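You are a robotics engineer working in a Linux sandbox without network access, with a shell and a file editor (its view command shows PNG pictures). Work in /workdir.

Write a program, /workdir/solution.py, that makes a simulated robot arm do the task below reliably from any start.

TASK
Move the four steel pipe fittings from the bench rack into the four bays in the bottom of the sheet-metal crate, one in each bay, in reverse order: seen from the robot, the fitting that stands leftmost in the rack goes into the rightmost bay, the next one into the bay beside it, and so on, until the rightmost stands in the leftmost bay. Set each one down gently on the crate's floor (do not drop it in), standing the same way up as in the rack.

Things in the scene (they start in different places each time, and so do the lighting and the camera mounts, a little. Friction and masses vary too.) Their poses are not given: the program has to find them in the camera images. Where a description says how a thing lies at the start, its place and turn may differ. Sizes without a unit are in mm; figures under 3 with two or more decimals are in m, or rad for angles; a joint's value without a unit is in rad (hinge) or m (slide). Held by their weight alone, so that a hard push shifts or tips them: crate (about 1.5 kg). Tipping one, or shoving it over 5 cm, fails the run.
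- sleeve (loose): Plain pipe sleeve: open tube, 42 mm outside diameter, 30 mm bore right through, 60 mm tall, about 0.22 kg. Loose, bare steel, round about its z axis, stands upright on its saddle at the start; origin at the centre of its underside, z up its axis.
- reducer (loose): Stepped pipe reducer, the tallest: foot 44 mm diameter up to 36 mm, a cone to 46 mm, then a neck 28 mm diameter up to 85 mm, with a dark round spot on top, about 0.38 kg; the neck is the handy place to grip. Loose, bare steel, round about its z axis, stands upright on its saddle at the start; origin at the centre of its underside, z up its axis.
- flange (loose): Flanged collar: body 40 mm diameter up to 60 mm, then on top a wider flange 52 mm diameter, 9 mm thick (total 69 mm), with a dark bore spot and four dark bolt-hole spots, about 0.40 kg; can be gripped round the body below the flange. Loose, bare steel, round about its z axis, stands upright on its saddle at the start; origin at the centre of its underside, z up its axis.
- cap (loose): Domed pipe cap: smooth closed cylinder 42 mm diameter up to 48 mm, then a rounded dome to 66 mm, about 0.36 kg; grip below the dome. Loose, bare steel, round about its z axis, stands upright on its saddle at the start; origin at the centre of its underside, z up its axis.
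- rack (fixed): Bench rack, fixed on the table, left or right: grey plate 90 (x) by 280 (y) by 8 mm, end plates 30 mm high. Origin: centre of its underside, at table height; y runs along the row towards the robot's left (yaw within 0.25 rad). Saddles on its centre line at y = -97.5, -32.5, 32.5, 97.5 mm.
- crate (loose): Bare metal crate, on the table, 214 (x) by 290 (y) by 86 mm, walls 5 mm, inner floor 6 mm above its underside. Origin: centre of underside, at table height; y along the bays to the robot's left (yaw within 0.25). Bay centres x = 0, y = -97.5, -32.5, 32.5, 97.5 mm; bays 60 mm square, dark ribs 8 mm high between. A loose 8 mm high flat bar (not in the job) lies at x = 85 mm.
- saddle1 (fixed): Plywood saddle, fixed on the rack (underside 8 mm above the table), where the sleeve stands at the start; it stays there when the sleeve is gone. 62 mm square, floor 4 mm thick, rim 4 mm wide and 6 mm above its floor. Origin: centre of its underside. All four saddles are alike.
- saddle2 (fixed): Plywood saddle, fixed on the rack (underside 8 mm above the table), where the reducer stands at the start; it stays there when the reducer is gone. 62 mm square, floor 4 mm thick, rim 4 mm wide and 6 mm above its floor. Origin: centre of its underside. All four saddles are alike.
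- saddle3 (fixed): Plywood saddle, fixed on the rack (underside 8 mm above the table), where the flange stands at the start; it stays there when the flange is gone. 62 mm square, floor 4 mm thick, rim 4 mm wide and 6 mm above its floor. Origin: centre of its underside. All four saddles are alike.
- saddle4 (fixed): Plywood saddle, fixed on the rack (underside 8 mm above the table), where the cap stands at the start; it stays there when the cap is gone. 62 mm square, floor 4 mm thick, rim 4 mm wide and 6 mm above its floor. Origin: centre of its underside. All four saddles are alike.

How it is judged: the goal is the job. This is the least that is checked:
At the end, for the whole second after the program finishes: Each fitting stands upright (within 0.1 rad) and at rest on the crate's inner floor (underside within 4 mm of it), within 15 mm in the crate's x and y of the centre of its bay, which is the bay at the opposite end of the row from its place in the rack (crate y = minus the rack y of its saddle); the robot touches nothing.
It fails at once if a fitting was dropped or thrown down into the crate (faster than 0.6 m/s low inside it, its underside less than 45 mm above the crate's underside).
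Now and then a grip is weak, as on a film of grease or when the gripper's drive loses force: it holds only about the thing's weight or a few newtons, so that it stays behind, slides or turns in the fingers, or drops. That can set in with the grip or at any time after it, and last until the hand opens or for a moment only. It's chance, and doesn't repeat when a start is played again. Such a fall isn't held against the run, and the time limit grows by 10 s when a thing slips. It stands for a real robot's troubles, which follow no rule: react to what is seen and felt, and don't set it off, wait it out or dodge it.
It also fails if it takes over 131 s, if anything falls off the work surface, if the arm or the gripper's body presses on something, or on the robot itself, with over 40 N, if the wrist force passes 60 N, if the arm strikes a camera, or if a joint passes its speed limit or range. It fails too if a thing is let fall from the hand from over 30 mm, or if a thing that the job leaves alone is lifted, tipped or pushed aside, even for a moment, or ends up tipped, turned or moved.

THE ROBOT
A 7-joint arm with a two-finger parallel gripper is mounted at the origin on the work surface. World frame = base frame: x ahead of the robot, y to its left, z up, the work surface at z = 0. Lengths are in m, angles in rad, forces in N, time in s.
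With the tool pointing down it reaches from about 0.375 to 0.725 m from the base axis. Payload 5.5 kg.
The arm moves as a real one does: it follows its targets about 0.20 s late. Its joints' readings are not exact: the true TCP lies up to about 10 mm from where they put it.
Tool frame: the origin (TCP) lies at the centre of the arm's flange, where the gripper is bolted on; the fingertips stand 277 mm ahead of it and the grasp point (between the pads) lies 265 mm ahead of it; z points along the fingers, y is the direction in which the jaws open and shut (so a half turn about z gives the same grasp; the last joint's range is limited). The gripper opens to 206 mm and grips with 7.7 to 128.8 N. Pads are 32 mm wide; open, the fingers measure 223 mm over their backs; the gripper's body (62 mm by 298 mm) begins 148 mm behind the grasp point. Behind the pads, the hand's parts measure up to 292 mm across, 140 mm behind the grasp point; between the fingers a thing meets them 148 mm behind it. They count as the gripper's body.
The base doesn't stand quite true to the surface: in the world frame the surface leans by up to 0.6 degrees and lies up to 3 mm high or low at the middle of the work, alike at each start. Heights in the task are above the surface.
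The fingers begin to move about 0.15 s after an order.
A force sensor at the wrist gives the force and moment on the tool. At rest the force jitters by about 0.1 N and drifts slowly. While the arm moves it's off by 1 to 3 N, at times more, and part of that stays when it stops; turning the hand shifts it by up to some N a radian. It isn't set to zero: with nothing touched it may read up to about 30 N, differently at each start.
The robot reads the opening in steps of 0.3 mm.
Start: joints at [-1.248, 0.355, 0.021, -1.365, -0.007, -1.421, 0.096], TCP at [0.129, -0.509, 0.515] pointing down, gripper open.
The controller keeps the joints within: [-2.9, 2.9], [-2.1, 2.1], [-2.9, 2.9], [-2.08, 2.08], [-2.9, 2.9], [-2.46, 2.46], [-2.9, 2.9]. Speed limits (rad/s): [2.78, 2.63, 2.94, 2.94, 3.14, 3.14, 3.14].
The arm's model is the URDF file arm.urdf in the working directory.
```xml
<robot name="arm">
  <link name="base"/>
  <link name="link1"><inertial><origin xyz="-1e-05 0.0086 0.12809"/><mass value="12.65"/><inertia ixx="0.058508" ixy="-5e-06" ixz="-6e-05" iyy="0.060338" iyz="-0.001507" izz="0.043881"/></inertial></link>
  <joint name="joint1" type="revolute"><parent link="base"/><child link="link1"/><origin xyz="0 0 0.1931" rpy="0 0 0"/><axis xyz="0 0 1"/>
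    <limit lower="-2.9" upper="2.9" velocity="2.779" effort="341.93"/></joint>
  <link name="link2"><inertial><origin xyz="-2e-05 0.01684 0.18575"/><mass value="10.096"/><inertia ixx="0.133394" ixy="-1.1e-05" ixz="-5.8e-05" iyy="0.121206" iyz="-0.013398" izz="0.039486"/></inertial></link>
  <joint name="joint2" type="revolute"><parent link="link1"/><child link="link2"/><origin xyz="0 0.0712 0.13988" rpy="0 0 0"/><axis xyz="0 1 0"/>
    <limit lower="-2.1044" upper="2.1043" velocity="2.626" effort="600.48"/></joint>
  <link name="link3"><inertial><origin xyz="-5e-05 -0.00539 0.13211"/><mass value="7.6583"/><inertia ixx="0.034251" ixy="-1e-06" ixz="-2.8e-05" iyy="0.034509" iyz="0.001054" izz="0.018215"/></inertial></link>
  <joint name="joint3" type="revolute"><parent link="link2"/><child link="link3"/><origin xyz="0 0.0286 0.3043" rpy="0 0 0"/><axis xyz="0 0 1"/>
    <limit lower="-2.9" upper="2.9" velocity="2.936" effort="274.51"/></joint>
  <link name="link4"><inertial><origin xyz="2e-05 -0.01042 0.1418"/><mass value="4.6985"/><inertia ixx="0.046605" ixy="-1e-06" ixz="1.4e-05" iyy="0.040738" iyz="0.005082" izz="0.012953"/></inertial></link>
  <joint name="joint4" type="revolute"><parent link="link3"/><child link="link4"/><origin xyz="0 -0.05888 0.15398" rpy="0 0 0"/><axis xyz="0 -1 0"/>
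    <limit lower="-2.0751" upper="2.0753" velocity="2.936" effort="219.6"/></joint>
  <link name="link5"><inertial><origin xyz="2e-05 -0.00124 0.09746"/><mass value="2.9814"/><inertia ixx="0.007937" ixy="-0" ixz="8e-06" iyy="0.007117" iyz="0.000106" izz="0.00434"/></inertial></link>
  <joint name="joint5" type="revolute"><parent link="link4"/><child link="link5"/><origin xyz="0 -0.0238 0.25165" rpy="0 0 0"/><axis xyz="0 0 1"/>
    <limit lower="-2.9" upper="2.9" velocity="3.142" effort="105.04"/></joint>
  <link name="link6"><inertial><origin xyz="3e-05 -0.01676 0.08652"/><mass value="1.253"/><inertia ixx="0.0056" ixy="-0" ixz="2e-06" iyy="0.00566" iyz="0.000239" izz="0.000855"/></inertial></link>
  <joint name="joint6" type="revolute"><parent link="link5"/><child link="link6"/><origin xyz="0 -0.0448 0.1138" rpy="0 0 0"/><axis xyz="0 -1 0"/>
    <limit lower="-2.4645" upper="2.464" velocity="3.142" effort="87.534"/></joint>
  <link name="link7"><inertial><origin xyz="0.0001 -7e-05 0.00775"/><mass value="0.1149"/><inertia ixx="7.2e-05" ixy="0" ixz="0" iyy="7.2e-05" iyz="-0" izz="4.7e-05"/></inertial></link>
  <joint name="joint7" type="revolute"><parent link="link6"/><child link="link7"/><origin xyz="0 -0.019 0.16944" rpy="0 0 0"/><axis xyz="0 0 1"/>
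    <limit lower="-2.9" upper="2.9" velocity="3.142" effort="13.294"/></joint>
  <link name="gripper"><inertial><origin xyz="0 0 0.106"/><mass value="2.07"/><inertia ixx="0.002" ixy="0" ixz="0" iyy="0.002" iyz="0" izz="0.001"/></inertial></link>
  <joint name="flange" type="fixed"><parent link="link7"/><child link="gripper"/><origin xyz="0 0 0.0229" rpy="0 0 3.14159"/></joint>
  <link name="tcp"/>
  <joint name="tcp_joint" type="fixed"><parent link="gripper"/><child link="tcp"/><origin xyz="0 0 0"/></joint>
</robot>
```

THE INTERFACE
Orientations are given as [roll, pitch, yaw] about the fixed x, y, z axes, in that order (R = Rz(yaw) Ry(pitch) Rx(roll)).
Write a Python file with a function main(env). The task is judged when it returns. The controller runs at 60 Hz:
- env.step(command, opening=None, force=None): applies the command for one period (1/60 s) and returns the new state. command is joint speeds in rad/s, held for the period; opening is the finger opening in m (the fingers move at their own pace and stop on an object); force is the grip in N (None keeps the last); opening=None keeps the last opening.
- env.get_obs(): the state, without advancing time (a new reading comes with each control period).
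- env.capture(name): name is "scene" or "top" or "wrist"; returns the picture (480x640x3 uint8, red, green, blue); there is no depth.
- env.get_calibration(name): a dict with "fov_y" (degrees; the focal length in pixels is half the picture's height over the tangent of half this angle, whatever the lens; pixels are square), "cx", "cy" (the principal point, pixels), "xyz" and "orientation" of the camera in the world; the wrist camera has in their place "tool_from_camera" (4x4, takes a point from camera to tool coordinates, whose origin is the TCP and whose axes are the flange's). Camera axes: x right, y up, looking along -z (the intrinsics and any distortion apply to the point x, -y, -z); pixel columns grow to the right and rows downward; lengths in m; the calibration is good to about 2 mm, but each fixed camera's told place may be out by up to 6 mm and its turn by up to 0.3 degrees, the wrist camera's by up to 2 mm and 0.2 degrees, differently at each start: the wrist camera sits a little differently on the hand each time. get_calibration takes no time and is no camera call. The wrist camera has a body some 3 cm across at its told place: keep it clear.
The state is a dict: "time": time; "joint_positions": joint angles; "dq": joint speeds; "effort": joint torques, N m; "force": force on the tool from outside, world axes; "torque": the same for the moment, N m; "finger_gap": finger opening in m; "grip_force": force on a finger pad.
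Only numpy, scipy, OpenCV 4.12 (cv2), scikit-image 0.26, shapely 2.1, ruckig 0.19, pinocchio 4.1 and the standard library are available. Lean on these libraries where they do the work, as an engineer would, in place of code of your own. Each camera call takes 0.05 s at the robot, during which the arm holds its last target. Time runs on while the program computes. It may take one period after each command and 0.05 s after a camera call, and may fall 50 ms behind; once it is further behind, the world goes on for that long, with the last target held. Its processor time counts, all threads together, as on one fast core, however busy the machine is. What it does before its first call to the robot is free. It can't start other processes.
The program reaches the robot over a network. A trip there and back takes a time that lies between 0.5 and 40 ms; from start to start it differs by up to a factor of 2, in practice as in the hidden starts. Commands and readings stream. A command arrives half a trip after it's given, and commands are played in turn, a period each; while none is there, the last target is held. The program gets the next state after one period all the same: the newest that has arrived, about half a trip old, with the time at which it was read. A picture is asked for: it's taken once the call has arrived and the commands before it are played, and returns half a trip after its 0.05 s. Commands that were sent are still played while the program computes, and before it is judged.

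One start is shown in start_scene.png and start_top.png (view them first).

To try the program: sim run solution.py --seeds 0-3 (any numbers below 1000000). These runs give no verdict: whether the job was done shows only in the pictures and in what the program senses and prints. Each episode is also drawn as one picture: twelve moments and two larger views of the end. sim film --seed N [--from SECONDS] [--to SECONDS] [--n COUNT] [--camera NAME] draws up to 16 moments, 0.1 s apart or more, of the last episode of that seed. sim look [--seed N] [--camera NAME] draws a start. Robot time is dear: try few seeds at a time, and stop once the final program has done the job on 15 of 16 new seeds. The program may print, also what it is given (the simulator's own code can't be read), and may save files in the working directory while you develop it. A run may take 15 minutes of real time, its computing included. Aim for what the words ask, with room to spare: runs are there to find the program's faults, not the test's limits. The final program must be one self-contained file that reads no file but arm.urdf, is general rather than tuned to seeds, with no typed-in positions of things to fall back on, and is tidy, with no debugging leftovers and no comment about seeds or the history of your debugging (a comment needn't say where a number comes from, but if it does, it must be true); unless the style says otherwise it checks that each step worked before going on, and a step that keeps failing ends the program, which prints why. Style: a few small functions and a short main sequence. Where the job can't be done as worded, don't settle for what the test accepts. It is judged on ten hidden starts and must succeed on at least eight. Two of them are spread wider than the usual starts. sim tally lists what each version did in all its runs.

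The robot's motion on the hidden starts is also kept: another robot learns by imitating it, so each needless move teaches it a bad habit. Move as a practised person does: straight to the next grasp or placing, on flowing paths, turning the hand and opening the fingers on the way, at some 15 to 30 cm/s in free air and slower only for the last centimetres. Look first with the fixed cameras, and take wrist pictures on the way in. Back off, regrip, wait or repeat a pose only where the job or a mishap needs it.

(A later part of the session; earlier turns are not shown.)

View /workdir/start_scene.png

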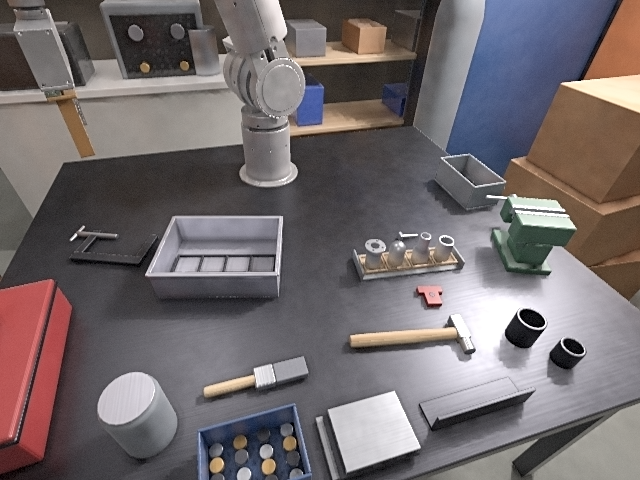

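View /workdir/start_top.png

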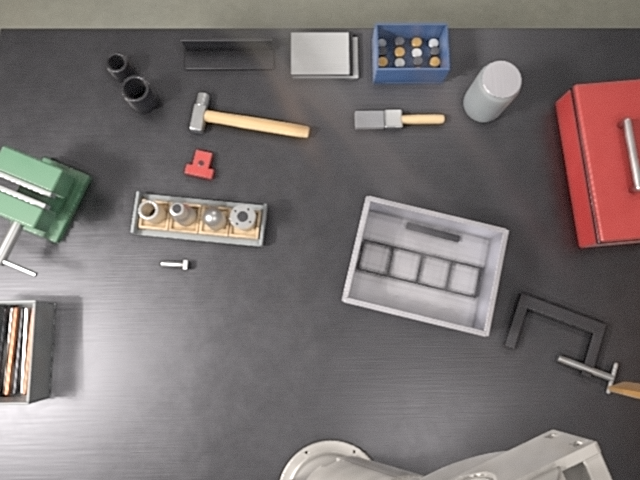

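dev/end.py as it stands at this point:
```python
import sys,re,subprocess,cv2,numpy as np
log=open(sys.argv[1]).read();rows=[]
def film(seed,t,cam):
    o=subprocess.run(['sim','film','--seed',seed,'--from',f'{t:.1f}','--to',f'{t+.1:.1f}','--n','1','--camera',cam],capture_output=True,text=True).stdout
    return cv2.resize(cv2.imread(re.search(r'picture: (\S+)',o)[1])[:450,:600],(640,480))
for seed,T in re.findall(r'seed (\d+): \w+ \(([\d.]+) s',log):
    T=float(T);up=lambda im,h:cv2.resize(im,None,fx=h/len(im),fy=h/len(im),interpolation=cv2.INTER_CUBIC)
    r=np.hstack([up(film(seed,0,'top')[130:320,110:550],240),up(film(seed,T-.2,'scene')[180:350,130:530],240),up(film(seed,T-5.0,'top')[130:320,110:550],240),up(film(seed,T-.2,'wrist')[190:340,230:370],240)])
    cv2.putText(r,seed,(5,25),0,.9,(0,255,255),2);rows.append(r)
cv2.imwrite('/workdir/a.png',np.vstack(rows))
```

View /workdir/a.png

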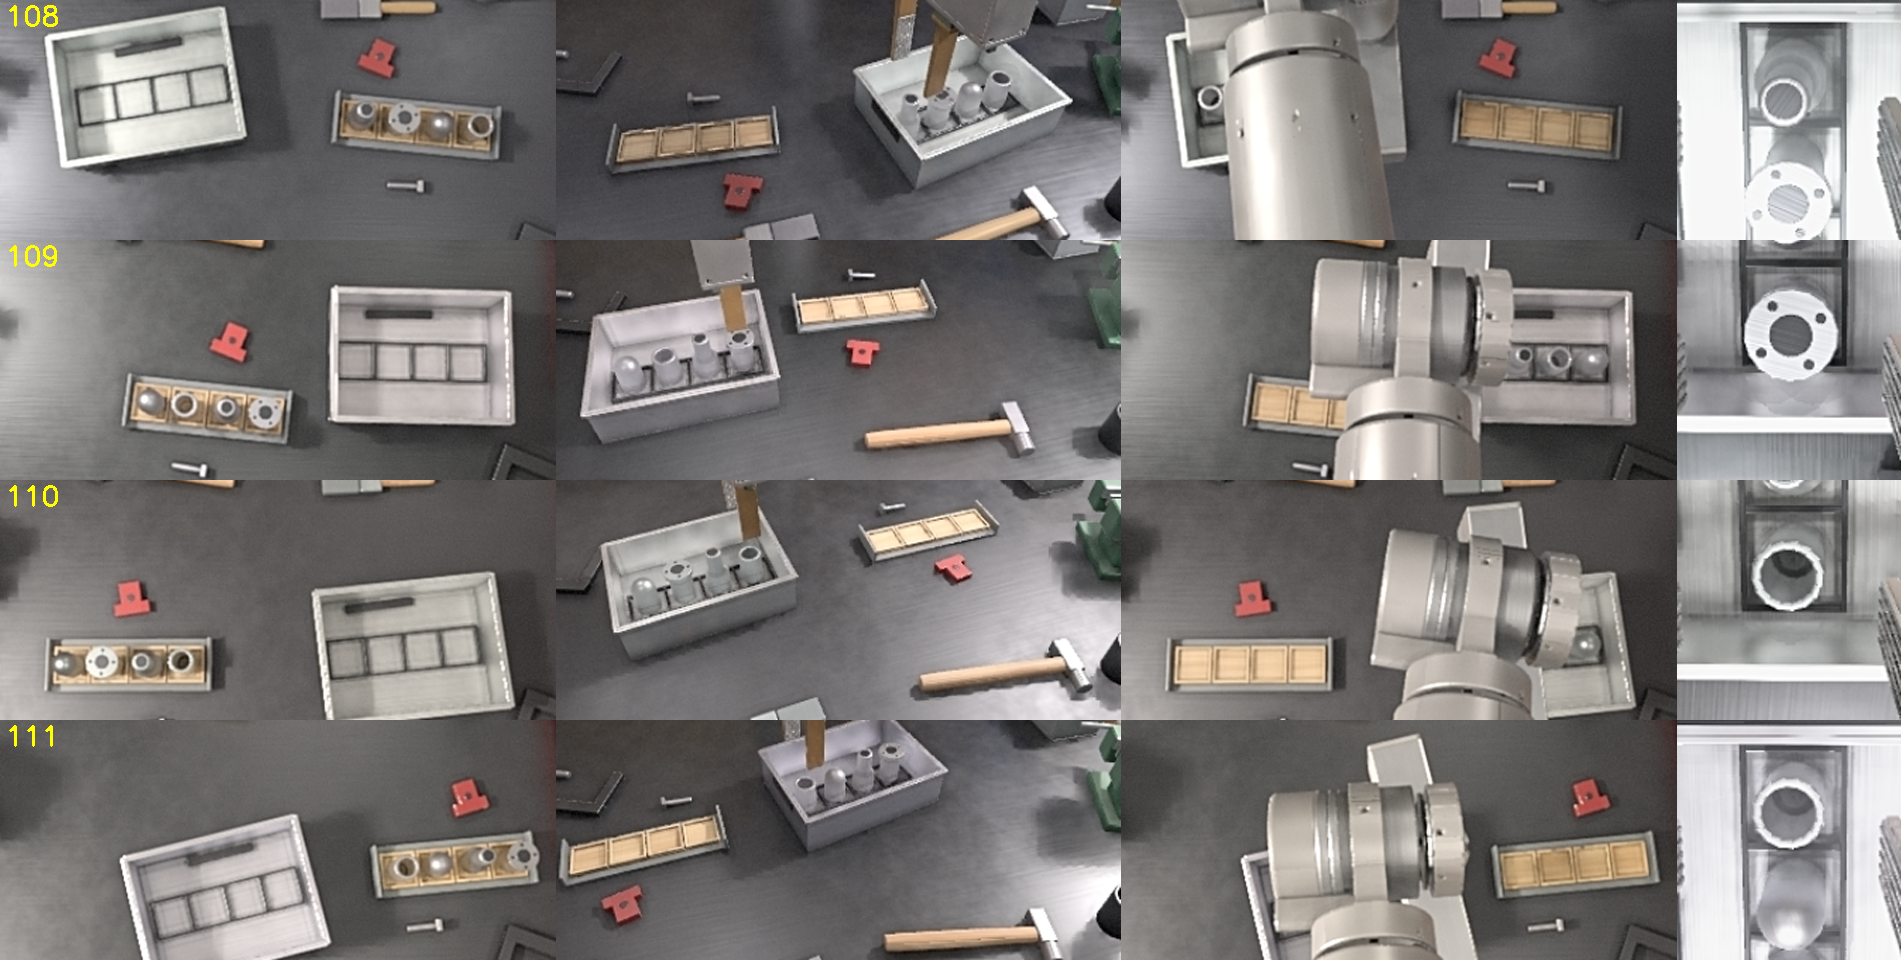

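```bash
cd /workdir && python3 - <<'E'
s=open('dev/end.py').read()
s=s.replace(",up(film(seed,T-5.0,'top')[130:320,110:550],240)","").replace(",240)",",300)").replace("[180:350,130:530]","[170:350,110:540]")
open('dev/end.py','w').write(s)
E
sim run solution.py --seeds 112-117 | tee dev/l2 | grep -v "drawn\|printed"; python3 dev/end.py dev/l2
```

View /workdir/a.png

```text
seed 112: ran (38.13 s, 0.09 s of it while the program computed)
  peaks (forces smoothed over 0.04 s; joint_speed as a share of its limit): {'wrist_N': 25.48, 'joint_speed': 0.26}
    All four stand in their bays.
seed 113: ran (43.65 s, 0.12 s of it while the program computed)
  peaks (forces smoothed over 0.04 s; joint_speed as a share of its limit): {'wrist_N': 24.83, 'joint_speed': 0.24}
    All four stand in their bays.
seed 114: ran (38.03 s, 0.13 s of it while the program computed)
  peaks (forces smoothed over 0.04 s; joint_speed as a share of its limit): {'wrist_N': 22.66, 'joint_speed': 0.25}
    All four stand in their bays.
seed 115: ran (42.08 s, 0.09 s of it while the program computed)
  peaks (forces smoothed over 0.04 s; joint_speed as a share of its limit): {'wrist_N': 21.68, 'joint_speed': 0.24}
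    All four stand in their bays.
seed 116: ran (45.2 s, 0.1 s of it while the program computed)
  peaks (forces smoothed over 0.04 s; joint_speed as a share of its limit): {'wrist_N': 24.9, 'joint_speed': 0.24}
    Trouble with the cap at 4.3 s: it slipped out of the fingers.
    Trouble with the sleeve at 19.0 s: the grip was weak.
    All four stand in their bays.
seed 117: ran (43.11 s, 0.16 s of it while the program computed)
  peaks (forces smoothed over 0.04 s; joint_speed as a share of its limit): {'wrist_N': 25.21, 'joint_speed': 0.23}
    All four stand in their bays.
6 run
```

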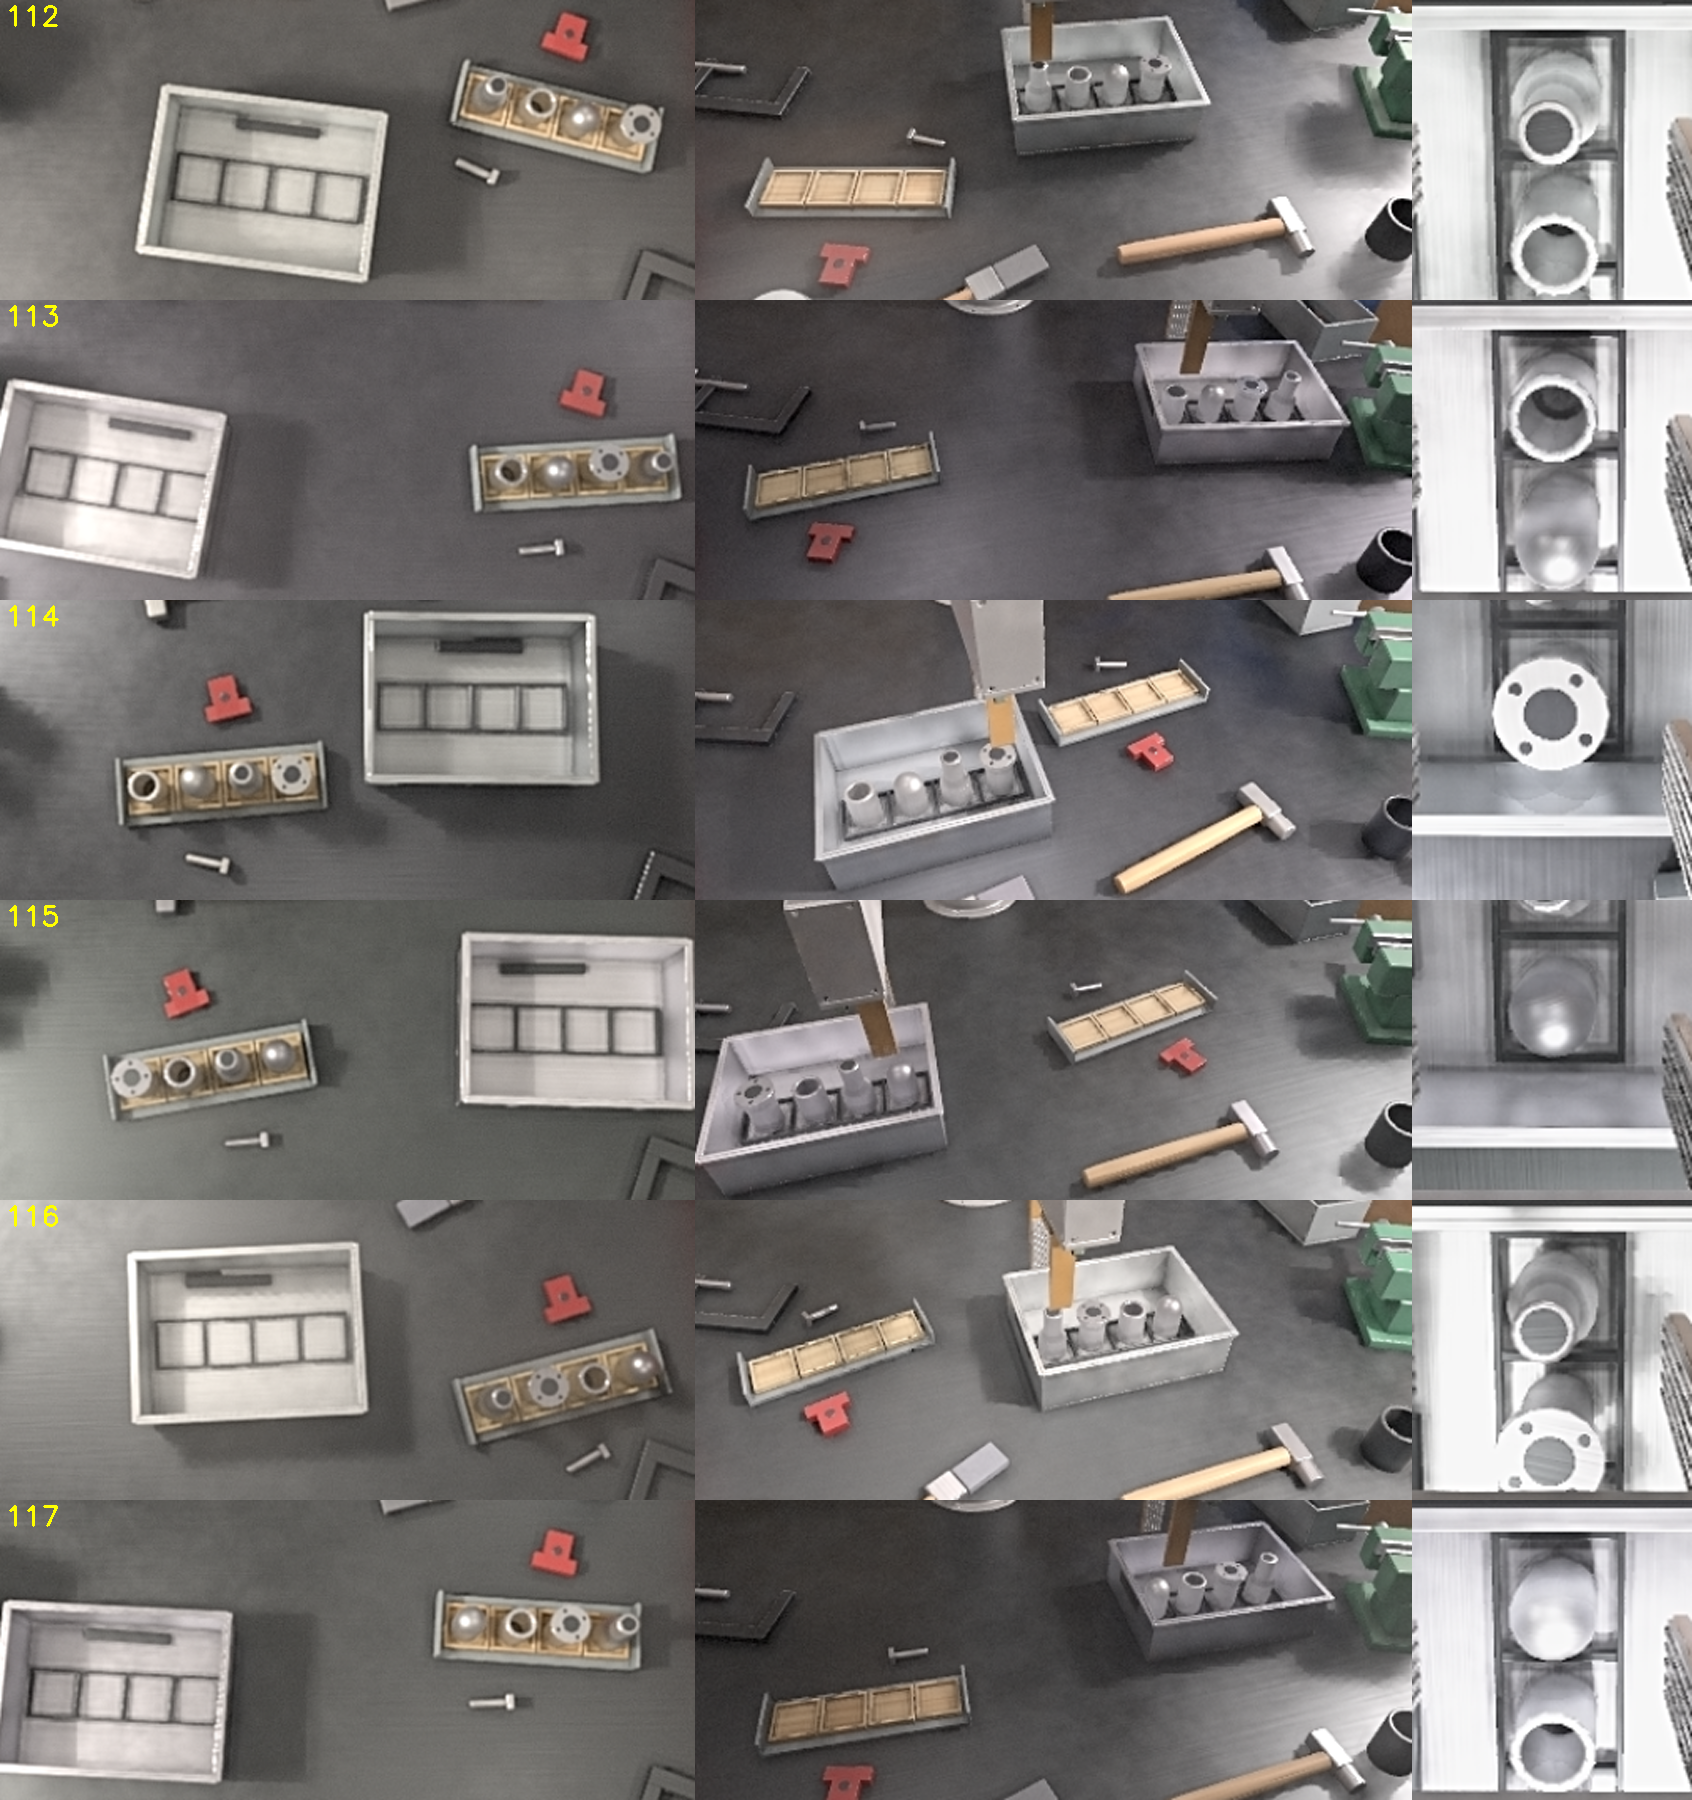

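```bash
cd /workdir && sim run solution.py --seeds 118-123 | tee dev/l3 | grep -v "drawn\|printed"; python3 dev/end.py dev/l3; sim tally | tail -9
```

View /workdir/a.png

```text
seed 118: ran (39.17 s, 0.16 s of it while the program computed)
  peaks (forces smoothed over 0.04 s; joint_speed as a share of its limit): {'wrist_N': 26.09, 'joint_speed': 0.31}
    All four stand in their bays.
seed 119: ran (36.26 s, 0.1 s of it while the program computed)
  peaks (forces smoothed over 0.04 s; joint_speed as a share of its limit): {'wrist_N': 31.1, 'joint_speed': 0.28}
    All four stand in their bays.
seed 120: ran (40.81 s, 0.12 s of it while the program computed)
  peaks (forces smoothed over 0.04 s; joint_speed as a share of its limit): {'wrist_N': 27.69, 'joint_speed': 0.24}
    All four stand in their bays.
seed 121: ran (40.8 s, 0.14 s of it while the program computed)
  peaks (forces smoothed over 0.04 s; joint_speed as a share of its limit): {'wrist_N': 27.28, 'joint_speed': 0.34}
    All four stand in their bays.
seed 122: ran (37.23 s, 0.12 s of it while the program computed)
  peaks (forces smoothed over 0.04 s; joint_speed as a share of its limit): {'wrist_N': 24.93, 'joint_speed': 0.27}
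    All four stand in their bays.
seed 123: ran (41.09 s, 0.12 s of it while the program computed)
  peaks (forces smoothed over 0.04 s; joint_speed as a share of its limit): {'wrist_N': 26.35, 'joint_speed': 0.3}
    All four stand in their bays.
6 run
version 14, dev/run.py: 2 runs, on seeds 19-20; peak wrist force 25 N, highest fall 6 mm, largest shift of a thing to be left alone 0 mm
version 15, solution.py: 4 runs, on seeds 100-103; peak wrist force 27 N, highest fall 0 mm, largest shift of a thing to be left alone 0 mm
version 16, dev/run.py: 1 runs, on seeds 100; peak wrist force 27 N, highest fall 0 mm, largest shift of a thing to be left alone 0 mm
version 17, solution.py: 4 runs, on seeds 104-107; peak wrist force 30 N, highest fall 0 mm, largest shift of a thing to be left alone 22 mm
version 18, dev/run.py: 1 runs, on seeds 105; peak wrist force 24 N, highest fall 0 mm, largest shift of a thing to be left alone 0 mm
version 19, dev/run.py: 1 runs, on seeds 105; peak wrist force 22 N, highest fall 0 mm, largest shift of a thing to be left alone 0 mm
version 20, dev/run.py: 1 runs, on seeds 105; peak wrist force 22 N, highest fall 1 mm, largest shift of a thing to be left alone 4 mm
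version 21, dev/run.py: 1 runs, on seeds 105; peak wrist force 24 N, highest fall 0 mm, largest shift of a thing to be left alone 5 mm
version 22, solution.py as it stands: 16 runs, on seeds 108-123; peak wrist force 31 N, highest fall 0 mm, largest shift of a thing to be left alone 0 mm
```

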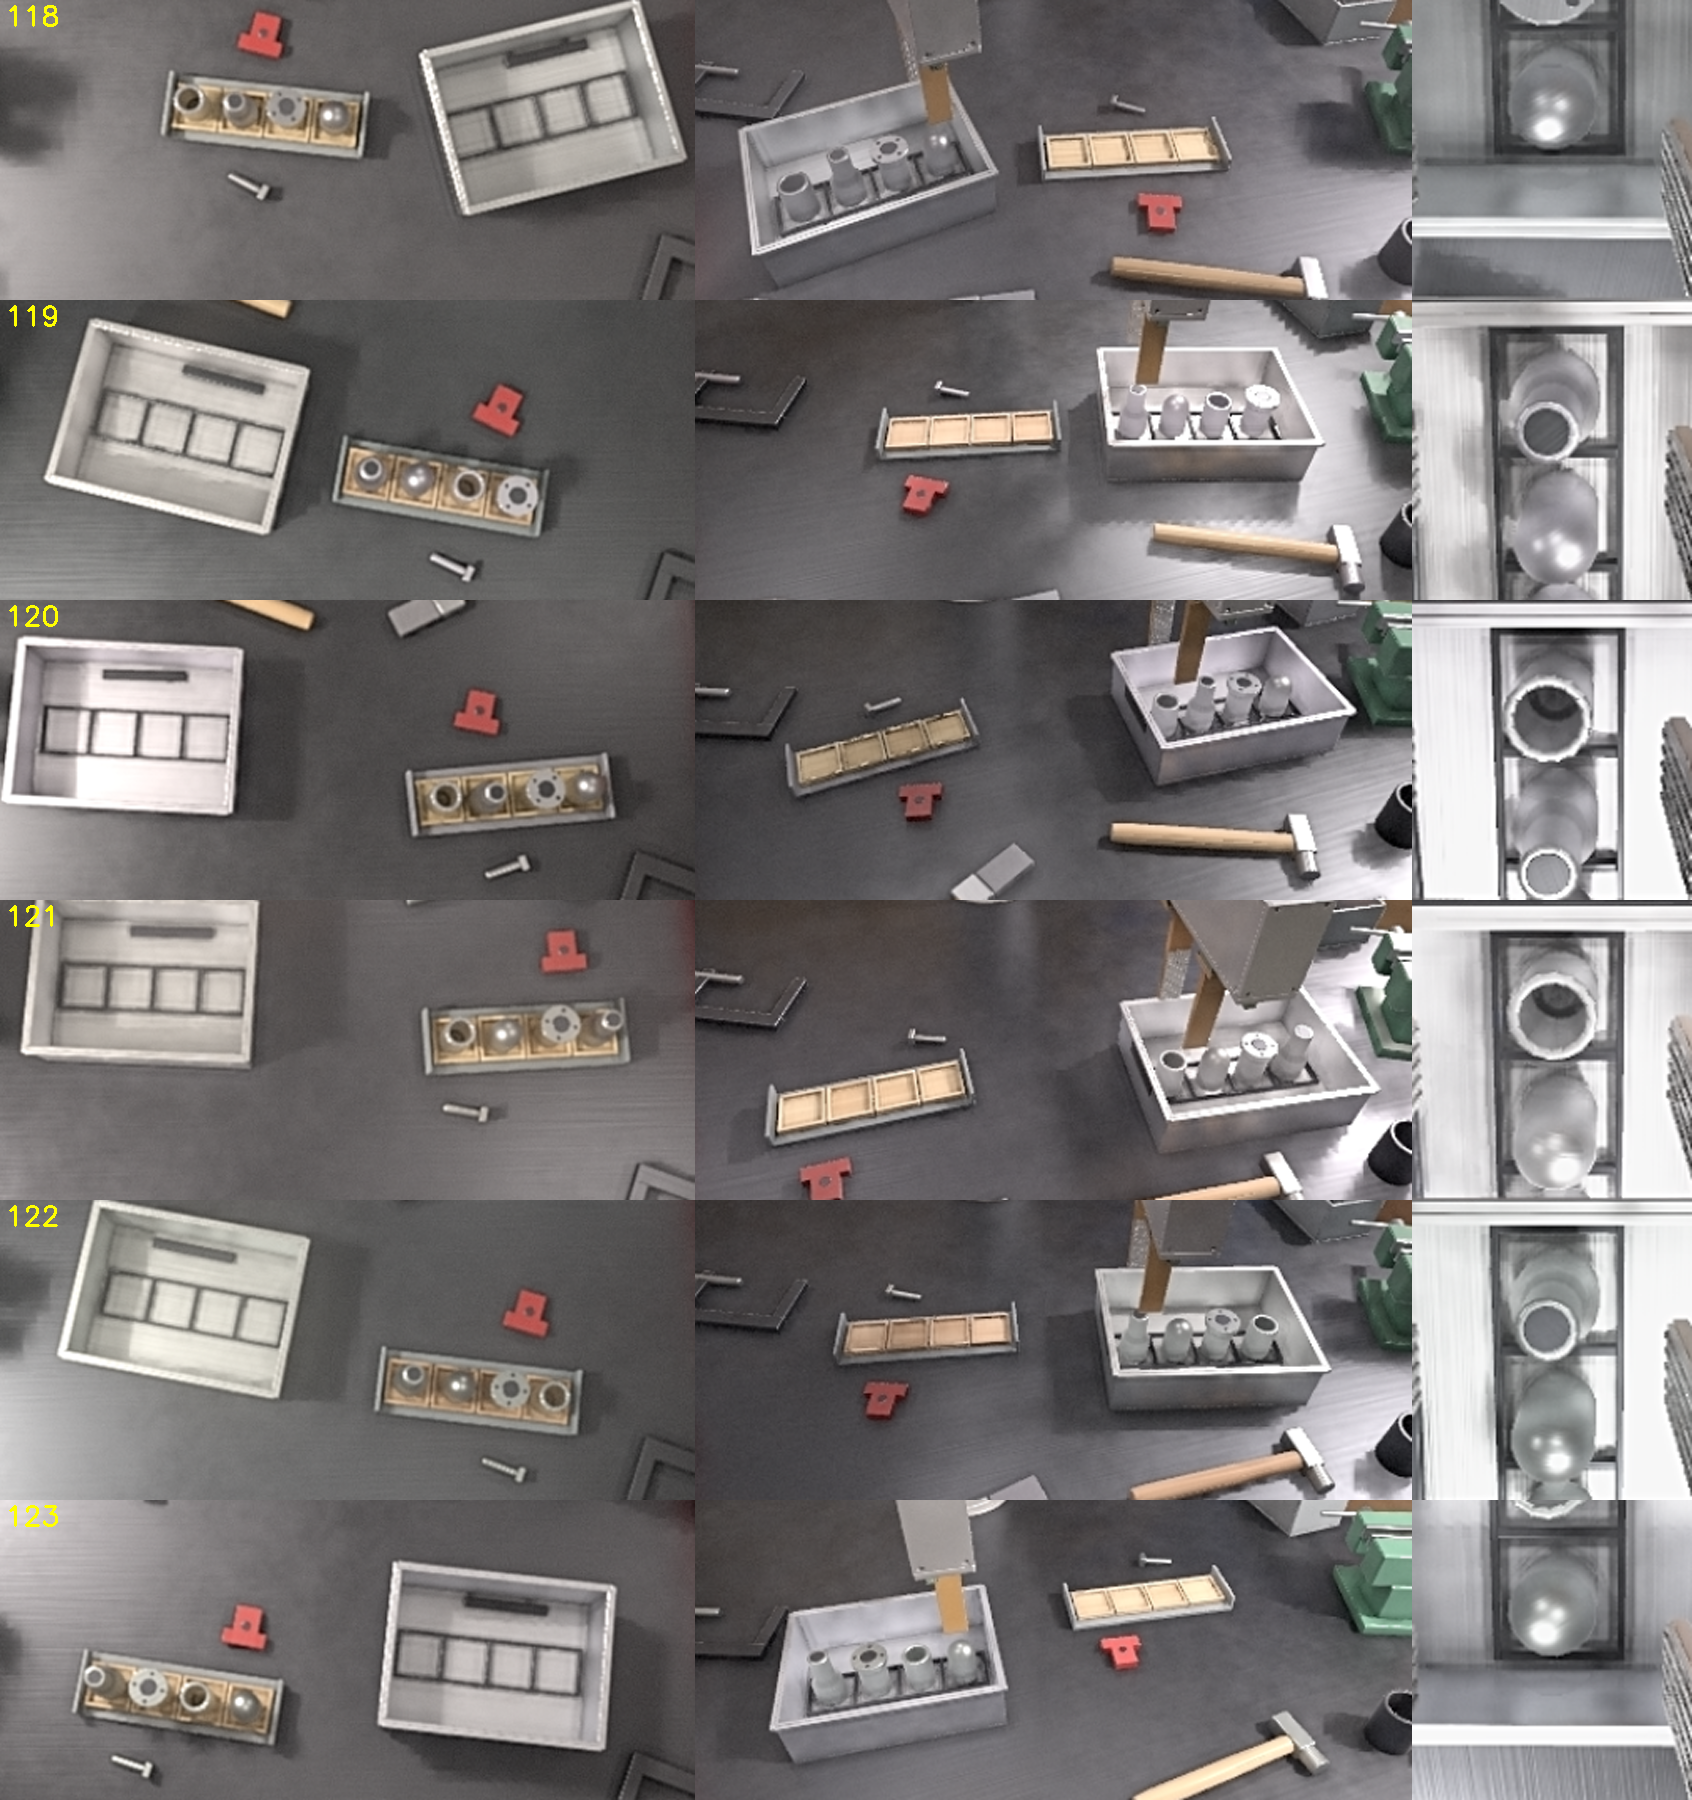

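```bash
cd /workdir && cmp solution.py dev/v14.py && wc -l solution.py && grep -n -i "seed\|debug\|todo:\|pickle\|open(" solution.py; python3 - <<'E'
import ast,re
s=open('solution.py').read();t=ast.parse(s);names=set()
for n in ast.walk(t):
    if isinstance(n,(ast.FunctionDef,ast.ClassDef)):names.add(n.name)
    if isinstance(n,ast.alias):names.add(n.asname or n.name)
    if isinstance(n,ast.Name) and isinstance(n.ctx,ast.Store):names.add(n.id)
    if isinstance(n,ast.Attribute) and isinstance(n.ctx,ast.Store):names.add(n.attr)
print('used once:',[n for n in names if len(re.findall(r'\b'+n+r'\b',s))<2])
print('longest functions:',sorted(((n.end_lineno-n.lineno+1,n.name) for n in ast.walk(t) if isinstance(n,ast.FunctionDef)),reverse=True)[:5])
E
grep -n "#" solution.py | grep -v -- "-----" | sed 's/.*#/#/' 
```

```text
1014 solution.py
used once: ['max_jerk', 'max_acceleration', 'REDUCER', 'synchronization', 'main']
longest functions: [(28, 'pick'), (24, 'plan_grasp'), (22, 'put_in_bay'), (21, 'descend'), (19, 'sight')]
# against the reading that comes with it
# ahead of the flange; ahead of the grasp point
# travelling height of whatever hangs lowest
# a finger's thickness and width
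# the usual opening; ample room beside a finger
# with GRIP the pads give before anything is pressed hard
# changes of the wrist force
# least edge scores: of a thing in its place, of a stray
# y of the saddles and of the bays
# half sizes of the crate's rim
# the fittings look this much slimmer than their size
# the gripper's body fills the foot of a wrist picture
# so that blank areas score nothing
# its saddle, counted from the robot's right
# where it was last seen or put
# racked, loose (to be looked at closely), lost or placed
# put on a free spot, to be stood up
# start at the far ends of rack and crate
# of each saddle's fitting to each shape
# where the fingers could not get down
# The arm misjudges the bench's height more, the further it reaches.
# its ends look alike: keep the last sense
# leaning on a rib or a rim
# there it can stand only on a saddle
# to match a lying one, whose sheen counts too
# its outline is much the same when it lies
# keep the elbow up and bent
# the grip has sagged; the load may have turned in it
# the pose in the hand, and the finger gap, of a load
# lest the picture blur
# settle no further with the pads shut
# shut fingers would hide it
# the plain cap is better told by its saddle
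# the pads square it up
# it hangs low in the pads, or has met a rib
# back on its saddle, it would show no change
# the way it tends to topple
```

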